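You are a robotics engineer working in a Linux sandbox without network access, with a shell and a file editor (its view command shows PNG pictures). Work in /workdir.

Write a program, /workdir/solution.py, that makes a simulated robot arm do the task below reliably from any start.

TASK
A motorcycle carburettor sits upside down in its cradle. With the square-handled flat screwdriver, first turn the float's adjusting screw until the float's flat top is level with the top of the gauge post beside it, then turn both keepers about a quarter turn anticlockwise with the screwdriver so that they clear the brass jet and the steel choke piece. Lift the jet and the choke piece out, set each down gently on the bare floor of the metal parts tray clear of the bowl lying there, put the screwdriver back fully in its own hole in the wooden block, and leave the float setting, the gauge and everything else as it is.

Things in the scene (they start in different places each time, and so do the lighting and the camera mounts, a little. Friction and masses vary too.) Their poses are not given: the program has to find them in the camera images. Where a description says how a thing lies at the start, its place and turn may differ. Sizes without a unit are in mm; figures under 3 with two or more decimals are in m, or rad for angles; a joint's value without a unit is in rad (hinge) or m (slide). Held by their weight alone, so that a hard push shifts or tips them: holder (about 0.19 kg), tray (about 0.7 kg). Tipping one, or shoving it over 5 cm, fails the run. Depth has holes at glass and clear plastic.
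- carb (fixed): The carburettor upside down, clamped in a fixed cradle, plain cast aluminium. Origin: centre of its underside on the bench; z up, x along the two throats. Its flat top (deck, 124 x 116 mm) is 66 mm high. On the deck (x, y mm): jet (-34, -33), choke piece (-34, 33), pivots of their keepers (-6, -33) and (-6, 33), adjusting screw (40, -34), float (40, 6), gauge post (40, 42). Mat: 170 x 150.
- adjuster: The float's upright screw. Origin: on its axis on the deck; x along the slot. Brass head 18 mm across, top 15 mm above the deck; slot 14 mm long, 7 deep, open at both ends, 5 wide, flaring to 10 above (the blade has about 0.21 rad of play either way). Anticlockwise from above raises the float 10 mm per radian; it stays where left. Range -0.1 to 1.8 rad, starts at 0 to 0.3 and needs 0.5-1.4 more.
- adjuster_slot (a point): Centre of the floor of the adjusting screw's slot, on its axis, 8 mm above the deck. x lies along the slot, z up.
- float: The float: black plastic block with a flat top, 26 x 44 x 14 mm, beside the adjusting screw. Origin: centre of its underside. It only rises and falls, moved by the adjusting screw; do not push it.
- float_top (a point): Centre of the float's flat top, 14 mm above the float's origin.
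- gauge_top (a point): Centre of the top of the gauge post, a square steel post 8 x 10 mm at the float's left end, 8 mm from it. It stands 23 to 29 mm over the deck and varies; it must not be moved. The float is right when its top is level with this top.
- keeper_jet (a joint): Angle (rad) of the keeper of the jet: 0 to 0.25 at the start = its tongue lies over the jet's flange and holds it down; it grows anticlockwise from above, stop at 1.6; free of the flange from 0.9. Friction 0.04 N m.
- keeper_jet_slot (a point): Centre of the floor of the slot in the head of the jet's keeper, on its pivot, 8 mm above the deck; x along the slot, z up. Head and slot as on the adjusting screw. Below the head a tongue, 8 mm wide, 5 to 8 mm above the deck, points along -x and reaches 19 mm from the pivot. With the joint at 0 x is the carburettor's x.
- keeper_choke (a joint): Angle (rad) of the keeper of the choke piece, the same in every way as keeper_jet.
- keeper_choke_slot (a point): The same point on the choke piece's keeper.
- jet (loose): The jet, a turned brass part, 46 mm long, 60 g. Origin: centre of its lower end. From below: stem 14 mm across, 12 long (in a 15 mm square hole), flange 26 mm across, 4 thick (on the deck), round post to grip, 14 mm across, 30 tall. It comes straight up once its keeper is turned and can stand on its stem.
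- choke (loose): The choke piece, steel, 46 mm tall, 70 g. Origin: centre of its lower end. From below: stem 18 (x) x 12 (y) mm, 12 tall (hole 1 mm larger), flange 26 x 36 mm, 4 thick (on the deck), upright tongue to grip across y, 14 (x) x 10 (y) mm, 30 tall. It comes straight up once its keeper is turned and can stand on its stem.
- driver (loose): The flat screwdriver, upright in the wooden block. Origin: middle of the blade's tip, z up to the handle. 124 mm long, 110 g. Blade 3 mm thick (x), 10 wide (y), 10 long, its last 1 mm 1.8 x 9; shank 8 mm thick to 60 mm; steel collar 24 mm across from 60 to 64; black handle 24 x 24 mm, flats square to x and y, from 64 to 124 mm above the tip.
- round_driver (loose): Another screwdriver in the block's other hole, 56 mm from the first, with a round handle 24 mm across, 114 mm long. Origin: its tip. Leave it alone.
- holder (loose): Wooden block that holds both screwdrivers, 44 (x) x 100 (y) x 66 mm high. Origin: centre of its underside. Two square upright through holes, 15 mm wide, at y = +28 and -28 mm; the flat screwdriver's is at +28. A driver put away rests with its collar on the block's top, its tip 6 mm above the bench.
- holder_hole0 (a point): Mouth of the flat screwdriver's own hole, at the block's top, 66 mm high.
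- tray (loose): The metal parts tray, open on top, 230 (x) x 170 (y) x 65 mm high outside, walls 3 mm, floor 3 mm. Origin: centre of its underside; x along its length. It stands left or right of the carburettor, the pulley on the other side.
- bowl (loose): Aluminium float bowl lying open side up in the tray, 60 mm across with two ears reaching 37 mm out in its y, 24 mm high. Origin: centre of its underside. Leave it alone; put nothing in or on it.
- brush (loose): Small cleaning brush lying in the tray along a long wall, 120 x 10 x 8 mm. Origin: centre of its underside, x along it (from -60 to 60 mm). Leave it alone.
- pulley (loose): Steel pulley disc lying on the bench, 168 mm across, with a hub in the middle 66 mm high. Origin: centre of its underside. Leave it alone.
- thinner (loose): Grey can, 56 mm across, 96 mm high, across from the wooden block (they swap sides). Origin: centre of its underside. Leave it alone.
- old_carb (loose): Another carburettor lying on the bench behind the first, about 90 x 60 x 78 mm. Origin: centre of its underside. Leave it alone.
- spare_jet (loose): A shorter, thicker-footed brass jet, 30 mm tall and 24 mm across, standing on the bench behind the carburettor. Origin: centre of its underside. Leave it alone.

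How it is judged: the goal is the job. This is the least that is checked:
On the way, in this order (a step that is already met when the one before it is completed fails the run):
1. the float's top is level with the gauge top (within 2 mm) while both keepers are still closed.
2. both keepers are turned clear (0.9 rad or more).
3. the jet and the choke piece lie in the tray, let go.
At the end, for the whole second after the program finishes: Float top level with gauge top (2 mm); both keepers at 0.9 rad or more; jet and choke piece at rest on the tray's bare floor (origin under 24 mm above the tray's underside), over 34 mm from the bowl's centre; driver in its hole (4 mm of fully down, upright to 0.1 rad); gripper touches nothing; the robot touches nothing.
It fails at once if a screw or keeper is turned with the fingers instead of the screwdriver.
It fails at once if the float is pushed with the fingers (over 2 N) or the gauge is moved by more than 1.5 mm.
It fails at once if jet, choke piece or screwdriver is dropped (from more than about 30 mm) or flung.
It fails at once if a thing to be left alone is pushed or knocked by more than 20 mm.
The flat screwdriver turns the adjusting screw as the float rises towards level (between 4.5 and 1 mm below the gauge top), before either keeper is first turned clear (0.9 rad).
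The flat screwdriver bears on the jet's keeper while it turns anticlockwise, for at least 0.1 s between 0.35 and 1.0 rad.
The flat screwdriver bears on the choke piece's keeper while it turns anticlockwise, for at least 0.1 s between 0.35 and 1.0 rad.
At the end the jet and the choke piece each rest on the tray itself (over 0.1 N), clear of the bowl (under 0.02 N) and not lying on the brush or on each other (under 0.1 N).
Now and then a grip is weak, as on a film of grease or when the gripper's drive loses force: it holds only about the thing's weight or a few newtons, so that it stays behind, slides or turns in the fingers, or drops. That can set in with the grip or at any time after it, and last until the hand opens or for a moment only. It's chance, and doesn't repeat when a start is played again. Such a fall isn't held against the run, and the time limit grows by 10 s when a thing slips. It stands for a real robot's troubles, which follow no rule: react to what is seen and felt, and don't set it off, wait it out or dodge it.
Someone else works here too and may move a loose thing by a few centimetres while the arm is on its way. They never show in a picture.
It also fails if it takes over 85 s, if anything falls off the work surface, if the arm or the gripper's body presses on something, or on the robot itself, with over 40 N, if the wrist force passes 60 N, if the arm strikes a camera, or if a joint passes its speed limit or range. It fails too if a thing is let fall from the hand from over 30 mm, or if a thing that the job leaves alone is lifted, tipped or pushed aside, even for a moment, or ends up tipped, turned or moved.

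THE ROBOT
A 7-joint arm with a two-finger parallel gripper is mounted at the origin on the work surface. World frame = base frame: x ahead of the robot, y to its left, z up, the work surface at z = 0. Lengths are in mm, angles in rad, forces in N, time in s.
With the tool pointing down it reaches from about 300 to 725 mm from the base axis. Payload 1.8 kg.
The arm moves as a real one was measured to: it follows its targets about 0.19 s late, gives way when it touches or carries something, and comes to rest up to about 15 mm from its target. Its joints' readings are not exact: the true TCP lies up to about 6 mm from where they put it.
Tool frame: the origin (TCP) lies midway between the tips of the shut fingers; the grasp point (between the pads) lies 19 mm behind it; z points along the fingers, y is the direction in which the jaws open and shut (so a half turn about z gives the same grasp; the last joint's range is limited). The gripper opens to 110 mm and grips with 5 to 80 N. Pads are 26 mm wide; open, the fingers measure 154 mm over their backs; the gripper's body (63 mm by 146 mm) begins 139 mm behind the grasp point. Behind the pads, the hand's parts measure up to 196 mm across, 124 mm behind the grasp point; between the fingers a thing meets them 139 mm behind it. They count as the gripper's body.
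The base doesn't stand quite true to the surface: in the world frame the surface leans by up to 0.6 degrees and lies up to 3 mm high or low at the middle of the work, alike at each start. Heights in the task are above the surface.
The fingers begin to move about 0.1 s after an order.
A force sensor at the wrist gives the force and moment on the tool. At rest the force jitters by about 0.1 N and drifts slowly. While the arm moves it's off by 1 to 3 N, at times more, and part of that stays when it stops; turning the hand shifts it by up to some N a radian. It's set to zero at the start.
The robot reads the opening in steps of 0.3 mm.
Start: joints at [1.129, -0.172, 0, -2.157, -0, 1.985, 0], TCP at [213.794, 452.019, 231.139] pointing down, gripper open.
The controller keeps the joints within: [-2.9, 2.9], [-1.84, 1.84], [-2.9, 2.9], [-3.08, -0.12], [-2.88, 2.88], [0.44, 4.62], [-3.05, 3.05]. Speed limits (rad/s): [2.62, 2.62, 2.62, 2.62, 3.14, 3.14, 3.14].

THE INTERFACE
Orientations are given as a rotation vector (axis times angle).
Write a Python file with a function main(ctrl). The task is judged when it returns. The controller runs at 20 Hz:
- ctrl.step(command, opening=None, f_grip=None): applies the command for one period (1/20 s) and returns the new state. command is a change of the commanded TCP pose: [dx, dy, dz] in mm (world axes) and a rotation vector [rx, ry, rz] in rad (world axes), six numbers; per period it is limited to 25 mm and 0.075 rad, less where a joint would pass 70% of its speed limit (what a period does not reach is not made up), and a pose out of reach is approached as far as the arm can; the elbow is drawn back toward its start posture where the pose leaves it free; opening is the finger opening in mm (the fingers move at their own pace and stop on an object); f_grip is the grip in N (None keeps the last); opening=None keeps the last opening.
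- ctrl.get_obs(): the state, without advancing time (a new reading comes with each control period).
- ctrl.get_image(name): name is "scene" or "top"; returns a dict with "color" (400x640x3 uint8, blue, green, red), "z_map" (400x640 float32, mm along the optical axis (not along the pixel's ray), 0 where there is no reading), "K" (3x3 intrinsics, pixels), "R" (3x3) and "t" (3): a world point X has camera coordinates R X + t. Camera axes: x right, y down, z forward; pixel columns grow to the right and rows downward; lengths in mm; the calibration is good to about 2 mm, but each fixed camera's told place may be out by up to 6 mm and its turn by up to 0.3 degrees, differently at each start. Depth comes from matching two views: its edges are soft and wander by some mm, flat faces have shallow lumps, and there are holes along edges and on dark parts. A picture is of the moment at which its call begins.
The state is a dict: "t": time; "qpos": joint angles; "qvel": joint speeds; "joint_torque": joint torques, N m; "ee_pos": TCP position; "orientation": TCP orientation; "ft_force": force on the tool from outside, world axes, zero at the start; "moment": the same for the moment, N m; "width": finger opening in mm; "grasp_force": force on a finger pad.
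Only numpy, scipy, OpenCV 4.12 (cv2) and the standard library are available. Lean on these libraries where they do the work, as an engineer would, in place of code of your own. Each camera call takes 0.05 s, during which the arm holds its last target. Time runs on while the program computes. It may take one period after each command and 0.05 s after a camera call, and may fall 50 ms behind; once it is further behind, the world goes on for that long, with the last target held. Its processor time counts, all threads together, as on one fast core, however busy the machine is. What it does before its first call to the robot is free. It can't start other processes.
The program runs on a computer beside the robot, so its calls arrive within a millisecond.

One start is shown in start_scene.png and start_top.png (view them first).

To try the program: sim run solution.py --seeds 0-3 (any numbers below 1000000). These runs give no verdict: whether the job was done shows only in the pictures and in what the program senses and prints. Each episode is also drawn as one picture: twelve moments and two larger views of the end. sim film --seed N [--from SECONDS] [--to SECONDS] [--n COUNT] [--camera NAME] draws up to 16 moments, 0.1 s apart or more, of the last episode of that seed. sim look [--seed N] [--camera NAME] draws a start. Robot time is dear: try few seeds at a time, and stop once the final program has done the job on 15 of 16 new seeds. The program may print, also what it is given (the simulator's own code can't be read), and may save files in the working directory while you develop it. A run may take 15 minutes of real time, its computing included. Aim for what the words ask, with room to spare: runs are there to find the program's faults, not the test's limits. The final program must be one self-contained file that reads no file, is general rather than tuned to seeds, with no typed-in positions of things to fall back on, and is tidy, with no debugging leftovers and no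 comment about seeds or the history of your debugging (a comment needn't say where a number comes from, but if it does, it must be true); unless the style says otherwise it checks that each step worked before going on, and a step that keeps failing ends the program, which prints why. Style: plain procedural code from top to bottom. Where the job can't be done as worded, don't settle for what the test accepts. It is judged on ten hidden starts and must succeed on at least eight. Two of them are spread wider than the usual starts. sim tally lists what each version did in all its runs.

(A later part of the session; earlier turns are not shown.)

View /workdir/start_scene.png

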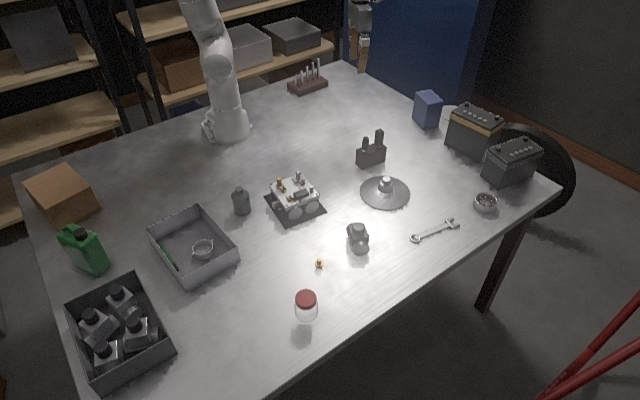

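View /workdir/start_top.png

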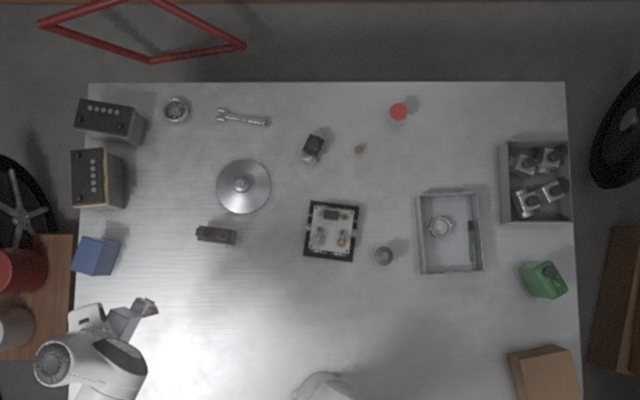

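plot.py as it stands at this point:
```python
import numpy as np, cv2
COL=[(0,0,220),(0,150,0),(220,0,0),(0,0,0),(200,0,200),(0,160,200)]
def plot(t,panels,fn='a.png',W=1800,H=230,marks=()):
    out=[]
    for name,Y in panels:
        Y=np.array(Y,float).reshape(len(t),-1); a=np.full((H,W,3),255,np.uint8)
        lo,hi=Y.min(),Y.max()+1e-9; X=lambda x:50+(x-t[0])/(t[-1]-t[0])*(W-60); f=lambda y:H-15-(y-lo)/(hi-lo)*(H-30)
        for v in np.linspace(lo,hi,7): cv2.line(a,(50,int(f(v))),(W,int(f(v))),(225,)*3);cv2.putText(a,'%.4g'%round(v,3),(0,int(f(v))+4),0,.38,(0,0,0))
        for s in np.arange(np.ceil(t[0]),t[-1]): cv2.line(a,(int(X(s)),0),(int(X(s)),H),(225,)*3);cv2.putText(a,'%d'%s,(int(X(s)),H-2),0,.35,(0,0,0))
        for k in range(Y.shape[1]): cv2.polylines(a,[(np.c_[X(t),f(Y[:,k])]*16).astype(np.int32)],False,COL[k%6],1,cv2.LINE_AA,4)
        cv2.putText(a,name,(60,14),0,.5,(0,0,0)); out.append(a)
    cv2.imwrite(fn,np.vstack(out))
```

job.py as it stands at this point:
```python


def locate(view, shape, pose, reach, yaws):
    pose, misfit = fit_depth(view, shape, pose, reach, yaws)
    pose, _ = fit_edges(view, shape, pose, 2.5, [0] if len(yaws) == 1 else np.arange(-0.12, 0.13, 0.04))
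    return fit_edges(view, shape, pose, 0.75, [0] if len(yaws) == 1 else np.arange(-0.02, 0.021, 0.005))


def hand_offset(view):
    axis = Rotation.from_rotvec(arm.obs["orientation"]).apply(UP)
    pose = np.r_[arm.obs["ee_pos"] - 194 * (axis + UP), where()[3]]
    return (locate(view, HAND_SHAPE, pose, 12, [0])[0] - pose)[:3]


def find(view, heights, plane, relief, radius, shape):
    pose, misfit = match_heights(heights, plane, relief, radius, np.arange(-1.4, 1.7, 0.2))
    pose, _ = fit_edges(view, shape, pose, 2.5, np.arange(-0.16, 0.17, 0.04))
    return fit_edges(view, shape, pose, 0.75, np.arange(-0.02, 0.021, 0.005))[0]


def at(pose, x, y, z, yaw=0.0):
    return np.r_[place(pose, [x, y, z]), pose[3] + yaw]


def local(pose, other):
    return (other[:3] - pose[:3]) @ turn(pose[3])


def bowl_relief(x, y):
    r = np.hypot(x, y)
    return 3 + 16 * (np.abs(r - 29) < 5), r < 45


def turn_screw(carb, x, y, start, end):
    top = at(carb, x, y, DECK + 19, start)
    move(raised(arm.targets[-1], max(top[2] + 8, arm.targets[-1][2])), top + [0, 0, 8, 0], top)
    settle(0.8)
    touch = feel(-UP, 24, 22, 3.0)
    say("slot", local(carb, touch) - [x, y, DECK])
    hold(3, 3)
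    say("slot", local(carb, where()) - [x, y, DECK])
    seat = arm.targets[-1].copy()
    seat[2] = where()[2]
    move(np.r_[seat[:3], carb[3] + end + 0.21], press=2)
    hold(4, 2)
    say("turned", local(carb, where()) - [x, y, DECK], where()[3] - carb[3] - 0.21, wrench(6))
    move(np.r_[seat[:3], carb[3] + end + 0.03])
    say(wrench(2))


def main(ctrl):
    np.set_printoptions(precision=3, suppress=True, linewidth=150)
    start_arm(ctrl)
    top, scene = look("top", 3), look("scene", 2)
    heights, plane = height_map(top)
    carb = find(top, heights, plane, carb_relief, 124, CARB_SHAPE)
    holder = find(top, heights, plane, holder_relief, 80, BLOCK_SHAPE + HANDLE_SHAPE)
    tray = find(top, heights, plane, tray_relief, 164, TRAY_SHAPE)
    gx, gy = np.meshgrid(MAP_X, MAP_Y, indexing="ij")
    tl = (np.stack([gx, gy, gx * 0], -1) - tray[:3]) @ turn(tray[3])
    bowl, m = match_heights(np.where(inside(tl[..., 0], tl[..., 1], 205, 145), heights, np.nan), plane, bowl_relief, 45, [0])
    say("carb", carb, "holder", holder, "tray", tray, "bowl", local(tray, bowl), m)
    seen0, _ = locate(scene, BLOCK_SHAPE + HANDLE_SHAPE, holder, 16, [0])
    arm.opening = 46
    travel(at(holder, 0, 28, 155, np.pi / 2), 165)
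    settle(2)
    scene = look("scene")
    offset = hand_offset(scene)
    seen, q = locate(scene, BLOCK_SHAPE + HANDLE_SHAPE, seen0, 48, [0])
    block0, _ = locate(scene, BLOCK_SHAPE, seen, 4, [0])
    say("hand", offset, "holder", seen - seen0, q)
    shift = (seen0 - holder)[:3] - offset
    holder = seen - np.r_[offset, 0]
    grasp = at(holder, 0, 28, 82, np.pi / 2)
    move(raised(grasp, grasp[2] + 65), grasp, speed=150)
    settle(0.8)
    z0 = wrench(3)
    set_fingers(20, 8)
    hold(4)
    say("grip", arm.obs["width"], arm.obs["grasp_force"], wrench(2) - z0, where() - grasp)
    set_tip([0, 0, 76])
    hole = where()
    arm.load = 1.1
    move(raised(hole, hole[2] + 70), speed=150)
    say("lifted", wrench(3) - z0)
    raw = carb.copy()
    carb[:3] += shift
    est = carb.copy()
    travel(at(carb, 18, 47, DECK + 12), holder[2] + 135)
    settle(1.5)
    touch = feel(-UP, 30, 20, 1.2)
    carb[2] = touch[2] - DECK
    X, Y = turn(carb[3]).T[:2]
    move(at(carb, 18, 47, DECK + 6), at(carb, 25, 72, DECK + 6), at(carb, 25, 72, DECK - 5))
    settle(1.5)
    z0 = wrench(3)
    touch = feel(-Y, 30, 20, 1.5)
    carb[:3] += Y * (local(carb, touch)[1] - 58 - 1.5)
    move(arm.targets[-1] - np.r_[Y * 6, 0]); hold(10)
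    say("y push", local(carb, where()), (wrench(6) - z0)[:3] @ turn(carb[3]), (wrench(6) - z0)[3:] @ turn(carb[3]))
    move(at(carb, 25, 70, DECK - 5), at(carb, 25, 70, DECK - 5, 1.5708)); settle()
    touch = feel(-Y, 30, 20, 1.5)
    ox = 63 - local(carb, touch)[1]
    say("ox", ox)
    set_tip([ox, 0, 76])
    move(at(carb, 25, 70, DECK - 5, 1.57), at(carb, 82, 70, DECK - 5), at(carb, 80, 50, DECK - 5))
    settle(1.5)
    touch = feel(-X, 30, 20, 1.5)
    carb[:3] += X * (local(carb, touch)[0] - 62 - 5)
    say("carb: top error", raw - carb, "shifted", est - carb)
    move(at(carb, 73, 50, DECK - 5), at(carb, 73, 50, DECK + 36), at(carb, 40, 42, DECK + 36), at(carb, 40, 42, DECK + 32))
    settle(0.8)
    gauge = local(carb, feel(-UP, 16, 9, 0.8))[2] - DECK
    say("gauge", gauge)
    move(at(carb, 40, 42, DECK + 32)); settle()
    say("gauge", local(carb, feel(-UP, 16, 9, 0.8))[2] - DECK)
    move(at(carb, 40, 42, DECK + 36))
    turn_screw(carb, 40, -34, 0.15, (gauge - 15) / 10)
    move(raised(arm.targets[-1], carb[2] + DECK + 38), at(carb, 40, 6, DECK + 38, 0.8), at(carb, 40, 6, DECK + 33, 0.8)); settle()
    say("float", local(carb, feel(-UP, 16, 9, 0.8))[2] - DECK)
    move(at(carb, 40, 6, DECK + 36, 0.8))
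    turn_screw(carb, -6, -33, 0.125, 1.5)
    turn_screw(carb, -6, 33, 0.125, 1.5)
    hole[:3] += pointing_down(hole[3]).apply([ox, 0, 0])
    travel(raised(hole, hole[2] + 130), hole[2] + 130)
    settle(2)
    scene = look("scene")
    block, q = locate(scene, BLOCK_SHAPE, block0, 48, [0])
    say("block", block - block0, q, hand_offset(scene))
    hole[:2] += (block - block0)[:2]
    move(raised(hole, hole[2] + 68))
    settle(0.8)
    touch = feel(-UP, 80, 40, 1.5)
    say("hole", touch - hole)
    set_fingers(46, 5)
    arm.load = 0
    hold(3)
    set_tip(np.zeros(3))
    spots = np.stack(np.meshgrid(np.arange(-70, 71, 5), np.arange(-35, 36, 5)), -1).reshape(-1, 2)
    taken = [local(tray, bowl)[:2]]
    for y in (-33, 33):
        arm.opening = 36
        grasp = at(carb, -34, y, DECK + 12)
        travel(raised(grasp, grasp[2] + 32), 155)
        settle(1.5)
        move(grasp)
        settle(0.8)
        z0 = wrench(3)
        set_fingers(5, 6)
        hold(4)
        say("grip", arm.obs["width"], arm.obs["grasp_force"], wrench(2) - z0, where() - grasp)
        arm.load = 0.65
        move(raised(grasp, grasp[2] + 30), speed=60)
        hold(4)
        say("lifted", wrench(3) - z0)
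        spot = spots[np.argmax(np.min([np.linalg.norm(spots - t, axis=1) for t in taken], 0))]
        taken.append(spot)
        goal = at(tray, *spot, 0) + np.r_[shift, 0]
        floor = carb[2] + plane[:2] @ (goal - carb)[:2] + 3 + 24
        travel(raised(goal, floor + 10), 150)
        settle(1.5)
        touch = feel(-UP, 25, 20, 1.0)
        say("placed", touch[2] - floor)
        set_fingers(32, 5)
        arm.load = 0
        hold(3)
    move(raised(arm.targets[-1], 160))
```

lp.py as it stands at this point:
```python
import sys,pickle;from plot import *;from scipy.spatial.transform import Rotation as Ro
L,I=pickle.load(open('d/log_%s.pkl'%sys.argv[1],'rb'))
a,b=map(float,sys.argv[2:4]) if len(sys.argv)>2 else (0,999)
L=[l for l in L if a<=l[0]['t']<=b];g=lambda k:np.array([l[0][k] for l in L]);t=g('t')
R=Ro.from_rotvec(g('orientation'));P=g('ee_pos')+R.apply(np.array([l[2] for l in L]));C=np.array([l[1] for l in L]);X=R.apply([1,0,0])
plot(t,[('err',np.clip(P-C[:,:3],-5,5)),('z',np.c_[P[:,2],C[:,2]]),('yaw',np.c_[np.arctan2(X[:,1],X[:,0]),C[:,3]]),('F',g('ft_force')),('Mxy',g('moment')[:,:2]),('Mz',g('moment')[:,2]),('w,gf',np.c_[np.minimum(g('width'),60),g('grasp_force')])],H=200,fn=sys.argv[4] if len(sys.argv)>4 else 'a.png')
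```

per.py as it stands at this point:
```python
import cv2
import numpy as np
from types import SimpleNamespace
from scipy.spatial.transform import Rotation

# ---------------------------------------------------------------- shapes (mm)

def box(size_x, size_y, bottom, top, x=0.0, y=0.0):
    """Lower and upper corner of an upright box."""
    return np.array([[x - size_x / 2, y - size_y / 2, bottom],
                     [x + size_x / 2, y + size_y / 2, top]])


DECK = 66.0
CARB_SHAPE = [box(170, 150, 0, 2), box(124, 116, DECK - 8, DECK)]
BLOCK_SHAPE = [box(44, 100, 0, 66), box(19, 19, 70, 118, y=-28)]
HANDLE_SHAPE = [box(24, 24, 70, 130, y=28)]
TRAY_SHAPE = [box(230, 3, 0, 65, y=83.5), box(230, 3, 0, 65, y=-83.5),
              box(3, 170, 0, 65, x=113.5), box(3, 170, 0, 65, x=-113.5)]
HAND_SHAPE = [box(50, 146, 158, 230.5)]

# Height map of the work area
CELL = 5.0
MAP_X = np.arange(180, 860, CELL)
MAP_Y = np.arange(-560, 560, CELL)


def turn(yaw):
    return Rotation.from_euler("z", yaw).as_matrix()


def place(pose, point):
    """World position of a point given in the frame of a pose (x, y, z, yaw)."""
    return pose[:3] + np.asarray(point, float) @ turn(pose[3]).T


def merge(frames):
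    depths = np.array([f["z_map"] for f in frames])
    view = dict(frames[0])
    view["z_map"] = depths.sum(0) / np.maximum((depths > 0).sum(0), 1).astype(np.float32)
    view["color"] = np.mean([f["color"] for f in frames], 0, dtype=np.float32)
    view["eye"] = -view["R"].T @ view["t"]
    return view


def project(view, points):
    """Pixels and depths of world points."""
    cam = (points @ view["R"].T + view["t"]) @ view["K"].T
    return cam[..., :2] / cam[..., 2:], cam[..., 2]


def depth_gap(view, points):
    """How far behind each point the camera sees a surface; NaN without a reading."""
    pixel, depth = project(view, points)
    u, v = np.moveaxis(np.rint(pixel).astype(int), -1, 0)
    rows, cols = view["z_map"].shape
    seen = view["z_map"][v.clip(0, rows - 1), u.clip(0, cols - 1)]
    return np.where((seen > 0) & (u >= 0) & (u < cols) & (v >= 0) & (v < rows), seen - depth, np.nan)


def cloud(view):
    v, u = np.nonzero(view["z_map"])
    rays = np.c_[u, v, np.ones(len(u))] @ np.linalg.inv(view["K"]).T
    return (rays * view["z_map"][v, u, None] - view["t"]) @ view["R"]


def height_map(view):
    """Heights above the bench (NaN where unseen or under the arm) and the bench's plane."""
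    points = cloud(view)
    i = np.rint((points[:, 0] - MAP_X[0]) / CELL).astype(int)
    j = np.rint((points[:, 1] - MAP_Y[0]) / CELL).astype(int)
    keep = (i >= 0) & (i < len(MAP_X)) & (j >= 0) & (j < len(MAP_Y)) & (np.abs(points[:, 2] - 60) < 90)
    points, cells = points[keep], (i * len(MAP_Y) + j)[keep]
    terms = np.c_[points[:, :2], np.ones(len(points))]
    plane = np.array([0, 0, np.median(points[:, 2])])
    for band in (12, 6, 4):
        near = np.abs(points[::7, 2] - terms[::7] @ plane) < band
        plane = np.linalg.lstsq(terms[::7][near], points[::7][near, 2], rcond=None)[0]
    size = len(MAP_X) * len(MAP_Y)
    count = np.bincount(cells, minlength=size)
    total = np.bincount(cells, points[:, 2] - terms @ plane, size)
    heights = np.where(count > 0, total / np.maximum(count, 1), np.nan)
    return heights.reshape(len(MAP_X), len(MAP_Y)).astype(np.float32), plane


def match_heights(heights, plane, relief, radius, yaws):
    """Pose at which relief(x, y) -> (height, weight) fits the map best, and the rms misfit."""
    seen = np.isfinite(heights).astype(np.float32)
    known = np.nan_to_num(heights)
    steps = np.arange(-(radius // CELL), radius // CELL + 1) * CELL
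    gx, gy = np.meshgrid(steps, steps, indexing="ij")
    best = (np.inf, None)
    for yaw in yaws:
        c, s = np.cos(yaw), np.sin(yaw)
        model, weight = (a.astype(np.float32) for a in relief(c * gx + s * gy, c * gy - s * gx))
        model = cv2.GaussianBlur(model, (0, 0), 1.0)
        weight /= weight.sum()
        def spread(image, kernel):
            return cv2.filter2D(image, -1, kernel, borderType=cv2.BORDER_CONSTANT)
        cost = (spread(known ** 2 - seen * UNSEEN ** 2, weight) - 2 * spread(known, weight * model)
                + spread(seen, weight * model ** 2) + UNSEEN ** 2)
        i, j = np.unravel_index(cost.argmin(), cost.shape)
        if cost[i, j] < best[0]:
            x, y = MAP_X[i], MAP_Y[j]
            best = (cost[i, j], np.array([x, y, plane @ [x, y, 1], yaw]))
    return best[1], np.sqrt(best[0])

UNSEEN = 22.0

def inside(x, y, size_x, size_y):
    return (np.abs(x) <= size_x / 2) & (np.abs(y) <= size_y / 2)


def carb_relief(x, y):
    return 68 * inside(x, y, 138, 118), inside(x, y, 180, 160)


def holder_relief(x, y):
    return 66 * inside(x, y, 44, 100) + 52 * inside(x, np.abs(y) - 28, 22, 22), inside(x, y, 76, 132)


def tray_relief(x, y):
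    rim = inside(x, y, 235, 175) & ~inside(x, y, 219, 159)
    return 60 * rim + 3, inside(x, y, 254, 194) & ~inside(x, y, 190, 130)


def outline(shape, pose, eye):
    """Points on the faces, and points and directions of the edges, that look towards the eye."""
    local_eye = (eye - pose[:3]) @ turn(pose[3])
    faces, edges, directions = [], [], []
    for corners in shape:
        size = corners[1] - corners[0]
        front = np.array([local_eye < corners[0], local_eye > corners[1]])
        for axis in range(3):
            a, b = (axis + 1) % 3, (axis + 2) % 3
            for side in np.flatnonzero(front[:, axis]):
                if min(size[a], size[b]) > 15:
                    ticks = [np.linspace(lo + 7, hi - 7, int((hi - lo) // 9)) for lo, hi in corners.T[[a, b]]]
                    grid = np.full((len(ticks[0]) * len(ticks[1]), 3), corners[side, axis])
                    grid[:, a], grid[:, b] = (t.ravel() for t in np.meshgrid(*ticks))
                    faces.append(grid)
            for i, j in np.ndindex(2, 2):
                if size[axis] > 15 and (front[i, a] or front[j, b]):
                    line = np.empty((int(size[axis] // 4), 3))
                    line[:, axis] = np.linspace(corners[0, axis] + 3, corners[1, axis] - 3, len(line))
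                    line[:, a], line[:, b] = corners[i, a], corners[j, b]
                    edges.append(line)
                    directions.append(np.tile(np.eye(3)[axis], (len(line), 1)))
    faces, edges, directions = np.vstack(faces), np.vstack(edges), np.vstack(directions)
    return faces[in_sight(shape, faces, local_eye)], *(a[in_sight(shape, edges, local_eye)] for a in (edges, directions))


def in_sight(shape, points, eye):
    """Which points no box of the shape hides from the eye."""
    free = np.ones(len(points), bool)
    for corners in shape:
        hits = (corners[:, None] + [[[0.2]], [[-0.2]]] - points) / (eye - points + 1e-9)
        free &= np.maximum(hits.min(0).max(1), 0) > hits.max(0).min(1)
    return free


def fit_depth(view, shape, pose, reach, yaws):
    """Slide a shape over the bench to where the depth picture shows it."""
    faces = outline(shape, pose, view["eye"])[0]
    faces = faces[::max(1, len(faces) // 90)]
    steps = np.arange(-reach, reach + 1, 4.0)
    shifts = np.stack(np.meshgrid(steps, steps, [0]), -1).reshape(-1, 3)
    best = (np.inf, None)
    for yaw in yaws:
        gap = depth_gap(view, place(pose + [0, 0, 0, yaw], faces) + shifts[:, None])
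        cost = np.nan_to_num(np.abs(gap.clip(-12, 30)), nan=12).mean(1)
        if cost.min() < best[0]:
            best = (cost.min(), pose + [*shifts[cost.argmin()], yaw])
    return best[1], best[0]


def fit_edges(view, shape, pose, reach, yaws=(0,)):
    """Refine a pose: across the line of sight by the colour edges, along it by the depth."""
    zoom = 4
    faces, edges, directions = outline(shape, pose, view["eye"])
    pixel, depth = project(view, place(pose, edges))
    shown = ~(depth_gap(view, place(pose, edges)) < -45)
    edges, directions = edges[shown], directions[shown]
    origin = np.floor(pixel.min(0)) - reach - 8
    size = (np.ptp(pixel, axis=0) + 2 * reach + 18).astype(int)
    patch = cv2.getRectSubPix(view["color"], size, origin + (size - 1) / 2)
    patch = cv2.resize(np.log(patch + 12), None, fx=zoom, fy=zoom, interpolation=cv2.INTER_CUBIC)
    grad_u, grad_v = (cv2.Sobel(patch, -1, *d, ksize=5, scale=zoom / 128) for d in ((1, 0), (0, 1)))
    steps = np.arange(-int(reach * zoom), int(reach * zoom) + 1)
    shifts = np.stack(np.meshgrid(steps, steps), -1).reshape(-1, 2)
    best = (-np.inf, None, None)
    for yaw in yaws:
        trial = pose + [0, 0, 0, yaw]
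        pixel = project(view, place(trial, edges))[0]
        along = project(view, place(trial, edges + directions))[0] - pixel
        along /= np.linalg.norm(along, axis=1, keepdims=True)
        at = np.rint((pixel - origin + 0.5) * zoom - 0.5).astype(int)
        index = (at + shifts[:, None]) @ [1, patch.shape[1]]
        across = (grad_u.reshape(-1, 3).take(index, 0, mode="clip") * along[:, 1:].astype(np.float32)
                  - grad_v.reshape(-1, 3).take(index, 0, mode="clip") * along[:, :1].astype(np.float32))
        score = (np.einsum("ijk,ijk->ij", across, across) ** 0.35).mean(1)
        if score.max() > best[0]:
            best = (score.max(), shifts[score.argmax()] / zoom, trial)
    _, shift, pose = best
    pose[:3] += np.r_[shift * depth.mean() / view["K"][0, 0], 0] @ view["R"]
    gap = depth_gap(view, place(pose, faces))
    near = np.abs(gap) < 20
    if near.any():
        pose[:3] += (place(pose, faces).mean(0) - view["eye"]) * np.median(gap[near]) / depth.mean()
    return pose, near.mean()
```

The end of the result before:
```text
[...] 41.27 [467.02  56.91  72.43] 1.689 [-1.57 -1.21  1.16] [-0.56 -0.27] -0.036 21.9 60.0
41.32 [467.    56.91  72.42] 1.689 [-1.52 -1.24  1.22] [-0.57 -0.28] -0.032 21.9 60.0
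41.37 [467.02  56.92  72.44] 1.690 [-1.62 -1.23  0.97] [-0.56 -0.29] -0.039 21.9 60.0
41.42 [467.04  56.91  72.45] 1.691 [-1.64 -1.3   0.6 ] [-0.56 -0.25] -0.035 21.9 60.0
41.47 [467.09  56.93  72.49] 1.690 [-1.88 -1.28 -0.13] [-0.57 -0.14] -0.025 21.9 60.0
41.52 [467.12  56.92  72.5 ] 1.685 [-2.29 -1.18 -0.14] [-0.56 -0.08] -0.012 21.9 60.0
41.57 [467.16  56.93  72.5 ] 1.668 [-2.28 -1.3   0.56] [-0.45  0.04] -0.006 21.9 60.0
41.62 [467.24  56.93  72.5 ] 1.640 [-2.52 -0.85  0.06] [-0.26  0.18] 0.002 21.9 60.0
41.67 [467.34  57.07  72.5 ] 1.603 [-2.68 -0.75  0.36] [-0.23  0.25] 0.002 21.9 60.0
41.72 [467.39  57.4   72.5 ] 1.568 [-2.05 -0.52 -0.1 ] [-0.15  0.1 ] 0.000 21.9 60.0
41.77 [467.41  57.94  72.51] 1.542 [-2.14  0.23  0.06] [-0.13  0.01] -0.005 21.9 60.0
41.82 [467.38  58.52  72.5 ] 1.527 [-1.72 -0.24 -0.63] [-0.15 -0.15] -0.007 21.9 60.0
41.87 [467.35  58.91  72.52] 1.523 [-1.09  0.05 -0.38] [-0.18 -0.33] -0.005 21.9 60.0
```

```bash
cd /workdir; python3 - <<'E'
s=open('job.py').read()
a=s.index("    move(at(carb, 40, 42, DECK + 32)); settle()");b=s.index("    turn_screw(carb, -6, -33")
s=s[:a]+'''    def flt():
        move(raised(arm.targets[-1], carb[2] + DECK + 36)); move(at(carb, 40, 6, DECK + 36), at(carb, 40, 6, DECK + 30)); settle()
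        say("float", local(carb, feel(-UP, 20, 7, 0.6))[2] - DECK)
        move(at(carb, 40, 6, DECK + 36))
    move(at(carb, 40, 42, DECK + 36))
    flt()
    turn_screw(carb, 40, -34, 0.15, (gauge - 15) / 10)
    flt()
    e = (gauge - 15) / 10
    move(at(carb, 40, -34, DECK + 36, e), at(carb, 40, -34, DECK + 20, e)); settle()
    feel(-UP, 24, 22, 3.0)
    seat = arm.targets[-1].copy()
    say("reversal")
    for a in (-0.55, 0.3, -0.55, 0.35):
        move(np.r_[seat[:3], carb[3] + e + a], spin=0.5, press=1)
    say("last", where()[3] - carb[3])
    move(np.r_[seat[:3], carb[3] + e + 0.15])
    flt()
    return
'''
open('job_x.py','w').write(s)
E
cat per.py ctl.py job_x.py wrap.py > dev.py; sim run dev.py --seeds 1-2
```

```text
seed 1: ran (51.26 s, 0.56 s of it while the program computed)
  peaks (forces smoothed over 0.04 s; joint_speed as a share of its limit): {'wrist_N': 3.8, 'joint_speed': 0.53}
  printed:
      0.2 s: carb [578.245 -35.389  -5.384   0.08 ] holder [ 412.171 -221.125   -5.623   -0.07 ] tray [ 599.31  -279.895  -14.741    0.11 ] bowl [-17.009  21.894   6.48 ] 3.6089606
      4.1 s: hand [-3.946  2.767 -6.686] holder [-0.036  0.658 -0.227  0.   ] 0.7700534759358288
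      5.8 s: grip 22.192 59.583127146352126 [-0.21   0.221 -0.063  0.018  0.     0.001] [-0.289  0.297  0.702  0.   ]
      6.6 s: lifted [-0.103  0.157 -0.103 -0.007  0.024 -0.001]
     13.6 s: y push [24.457 59.369 61.302] [-1.077  3.93   1.18 ] [ 1.485  0.272 -0.01 ]
     15.9 s: ox -4.140968615188783
     19.0 s: carb: top error [-8.195 16.017 -4.224  0.   ] shifted [-0.644  4.484  1.564  0.   ]
     20.8 s: gauge 27.10301444290883
     25.2 s: float 17.49875293275535
     28.0 s: slot [ 0.499 -0.058  7.967]
     28.2 s: slot [ 0.534 -0.03   7.958]
     29.7 s: turned [ 0.669 -0.274  8.104] 1.202445217118739 [ 1.452  0.757  1.509 -0.112 -0.122 -0.044]
     30.2 s: [ 0.556  0.538  0.08   0.016 -0.068 -0.009]
     34.0 s: float 25.282865204375625
     37.6 s: reversal
     45.3 s: last 1.549390000821162
     49.6 s: float 26.735473581572222
    log 3737
seed 2: ran (52.13 s, 0.53 s of it while the program computed)
  peaks (forces smoothed over 0.04 s; joint_speed as a share of its limit): {'wrist_N': 4.4, 'joint_speed': 0.6}
  printed:
      0.2 s: carb [475.551  32.963   7.658   0.105] holder [ 374.925 -301.97    10.745   -0.07 ] tray [461.077 336.343   0.816  -0.1  ] bowl [-12.884  17.458   4.749] 3.119771
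      4.5 s: hand [ 3.506  6.977 -2.633] holder [ 1.088 -0.005 -1.085  0.   ] 0.8858695652173914
      6.6 s: grip 21.9 59.9881164002727 [ 0.383 -0.003 -0.353  0.034 -0.088 -0.001] [0.265 0.607 0.702 0.   ]
      7.4 s: lifted [-0.125 -0.086 -0.046  0.016  0.029  0.002]
     13.9 s: y push [24.435 59.296 60.792] [-0.203  3.435  0.022] [ 1.508 -0.053 -0.035]
     16.0 s: ox -4.535387867129529
     18.7 s: carb: top error [2.527 3.162 6.788 0.   ] shifted [-8.044 -0.169 -1.02   0.   ]
     21.4 s: gauge 27.02886552544186
     26.1 s: float 14.957487899609319
     29.0 s: slot [ 0.505 -0.479  7.758]
     29.2 s: slot [ 0.546 -0.514  7.749]
     30.7 s: turned [0.269 0.016 7.879] 1.1960658645165856 [-1.162  1.537  2.397  0.538  0.487 -0.044]
     31.2 s: [ 0.649 -0.59  -1.778 -0.133 -0.35  -0.005]
     35.0 s: float 25.326403069778735
     38.6 s: reversal
     46.3 s: last 1.5419780727537447
     50.4 s: float 26.8112995869064
    log 4269
seed 1 drawn, picture: /workdir/pics/film_11_1.png
seed 2 drawn, picture: /workdir/pics/film_11_2.png
2 run
```

```bash
cd /workdir; cat > v8.py <<'E'
import pickle;from plot import *;from scipy.spatial.transform import Rotation as Ro
im=np.full((900,1800,3),255,np.uint8)
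for k,(n,y0,ws) in enumerate((('3737',.08,((28.2,30.2),(37.6,46))),('4269',.105,((29.2,31.2),(38.6,47))))):
    L,I=pickle.load(open('d/log_%s.pkl'%n,'rb'))
    for c,(a,b) in enumerate(ws):
        P=[]
        for o,*_ in L:
            if a<o['t']<b:
                R=Ro.from_rotvec(o['orientation']);X=R.apply([1,0,0]);P.append(((np.arctan2(X[1],X[0])-y0)*1000+50,225+450*k+R.inv().apply(o['moment'])[2]*2500))
        cv2.polylines(im,[np.int32(P)],False,COL[c])
    for v in np.arange(-.08,.081,.02): cv2.putText(im,'%.2f'%-v,(0,int(225+450*k+v*2500)),0,.4,(0,0,0))
for a in range(17): cv2.line(im,(50+a*100,0),(50+a*100,900),(220,)*3);cv2.putText(im,'%.1f'%(a/10),(50+a*100,450),0,.4,(0,0,0))
cv2.imwrite('a.png',im)
E
python3 v8.py
```

View /workdir/a.png

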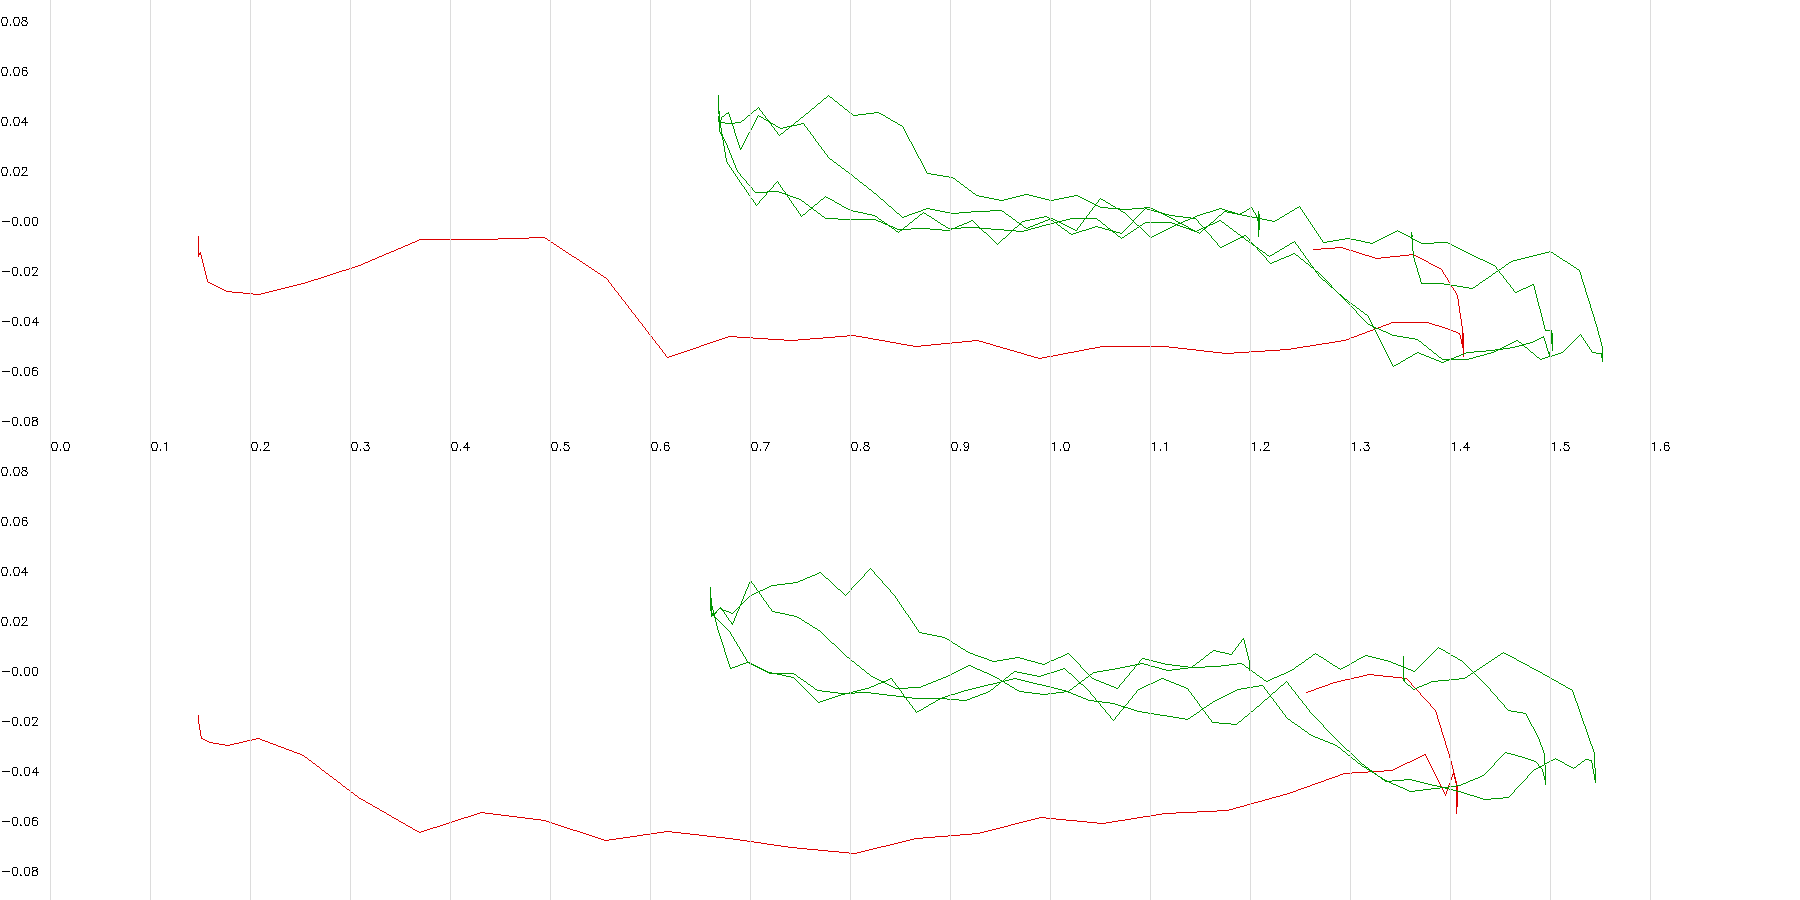

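```bash
cd /workdir; cat > v9.py <<'E'
import sys,pickle
exec(open('per.py').read()+open('ctl.py').read()+open('job.py').read())
np.set_printoptions(precision=2,suppress=True,linewidth=150)
out=[]
for n in ('1798','3737','4269'):
    L,I=pickle.load(open('d/log_%s.pkl'%n,'rb'))
    top=merge([i[2] for i in I[:3]]);H,pl=height_map(top);holder=find(top,H,pl,holder_relief,80,BLOCK_SHAPE+HANDLE_SHAPE)
    sc=merge([i[2] for i in I[5:7]]);arm.obs=o=I[6][1];arm.tip=np.zeros(3);arm.targets=[np.r_[0,0,0,1.57]]
    off=hand_offset(sc);h,_=locate(sc,BLOCK_SHAPE+HANDLE_SHAPE,holder,16,[0]);hp=where()+np.r_[off,0];print(off,h-holder,pl)
    c0=np.round(project(sc,hp[:3]+[0,0,50])[0]);r=65;f=7
    c=cv2.getRectSubPix(sc['color'],(81,2*r+1),c0);c=np.clip((c/np.percentile(c,95))**.7*255,0,255).astype(np.uint8);c=cv2.resize(c,None,fx=f,fy=f,interpolation=cv2.INTER_CUBIC)
    for sh,p in((HAND_SHAPE+[box(26,1,0,100,y=23),box(26,1,0,100,y=-23)],hp),(BLOCK_SHAPE+HANDLE_SHAPE,h)):
        e=outline(sh,p,sc['eye'])[1]
        for q in (project(sc,place(p,e))[0]-c0+[40,r]+.5)*f-.5: cv2.circle(c,tuple((q*16).astype(int)),12,(0,0,255),-1,cv2.LINE_AA,4)
    out.append(c)
cv2.imwrite('a.png',np.hstack(out))
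E
python3 v9.py
```

View /workdir/a.png

```text
[-2.19  0.13  9.88] [-5.87 -0.1   5.66  0.  ] [-0.01 -0.    5.12]
[-3.95  2.77 -6.69] [ 3.74 -8.82 -0.77  0.  ] [-0.01  0.   -2.16]
[ 3.51  6.98 -2.63] [-6.56  3.52 -9.98  0.  ] [-0.01 -0.    8.58]
```

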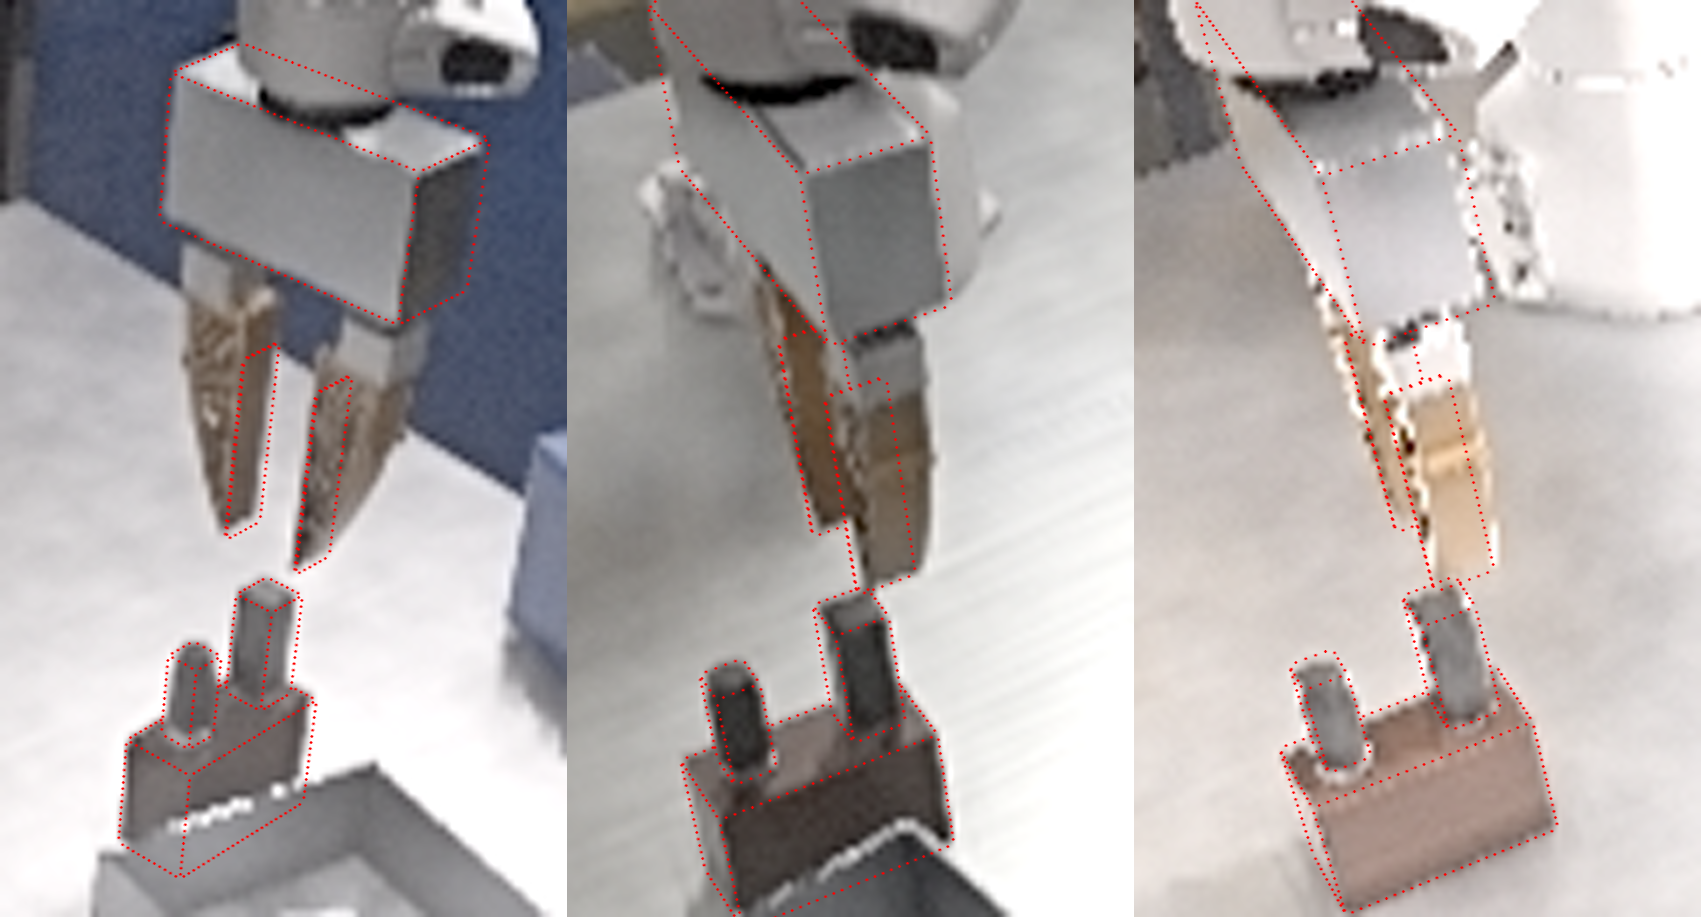

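```bash
cd /workdir; cat > v10.py <<'E'
import sys,pickle
exec(open('per.py').read().replace("if near.any():","if near.any() and DEP[0]:")+open('ctl.py').read()+open('job.py').read())
DEP=[1]
np.set_printoptions(precision=2,suppress=True,linewidth=150)
out=[]
for n,ox in (('1798',2.8),('3737',-4.1),('4269',-4.5)):
    L,I=pickle.load(open('d/log_%s.pkl'%n,'rb'));DEP[0]=1
    top=merge([i[2] for i in I[:3]]);H,pl=height_map(top);holder=find(top,H,pl,holder_relief,80,BLOCK_SHAPE+HANDLE_SHAPE)
    sc=merge([i[2] for i in I[5:7]]);arm.obs=o=I[6][1];arm.tip=np.zeros(3);arm.targets=[np.r_[0,0,0,1.57]]
    off=hand_offset(sc);h,_=locate(sc,BLOCK_SHAPE+HANDLE_SHAPE,holder,16,[0]);hp=where()+np.r_[off,0];DEP[0]=0
    print(ox,Rotation.from_rotvec(o['orientation']).apply(UP)*1000)
    for w in (24,26):
        print(' pads',w,fit_edges(sc,[box(w,.1,0,70,y=23),box(w,.1,0,70,y=-23)],hp,1.5)[0]-hp)
    print(' handle',fit_edges(sc,HANDLE_SHAPE,h,1.5)[0]-h)
    for nm,sh,p in (('hand',HAND_SHAPE,hp),('hold',BLOCK_SHAPE+HANDLE_SHAPE,h)):
        g=depth_gap(sc,place(p,outline(sh,p,sc['eye'])[0]));print(' ',nm,np.nanpercentile(g,[10,25,50,75,90]))
E
python3 v10.py
```

```text
2.8 [    0.84    -2.51 -1000.  ]
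 pads 24 [-3.38  1.34  3.86  0.  ]
 pads 26 [-3.38  1.34  3.86  0.  ]
 handle [-0.53 -0.74  0.    0.  ]
  hand [-37.44  -3.93   0.01   3.25   7.55]
  hold [-62.9  -16.97  -1.54   3.33  10.12]
-4.1 [  -1.64   -2.77 -999.99]
 pads 24 [0.14 2.57 1.63 0.  ]
 pads 26 [0.57 3.14 1.63 0.  ]
 handle [ 0.78 -0.58 -1.12  0.  ]
  hand [-78.54 -15.48  -0.7    5.09  14.11]
  hold [-34.62  -4.06  -0.51   3.45   9.53]
-4.5 [  -3.18   -1.53 -999.99]
 pads 24 [-3.16 -0.31  2.68  0.  ]
 pads 26 [-2.75  0.27  2.66  0.  ]
 handle [ 0.84  0.31 -0.57  0.  ]
  hand [-79.31 -17.38  -1.9    6.03  28.61]
  hold [-4.44 -2.26  0.49  5.63 16.86]
<string>:210: RuntimeWarning: Mean of empty slice.
numpy/_core/_methods.py:144: RuntimeWarning: invalid value encountered in scalar divide
  ret = ret.dtype.type(ret / rcount)
```

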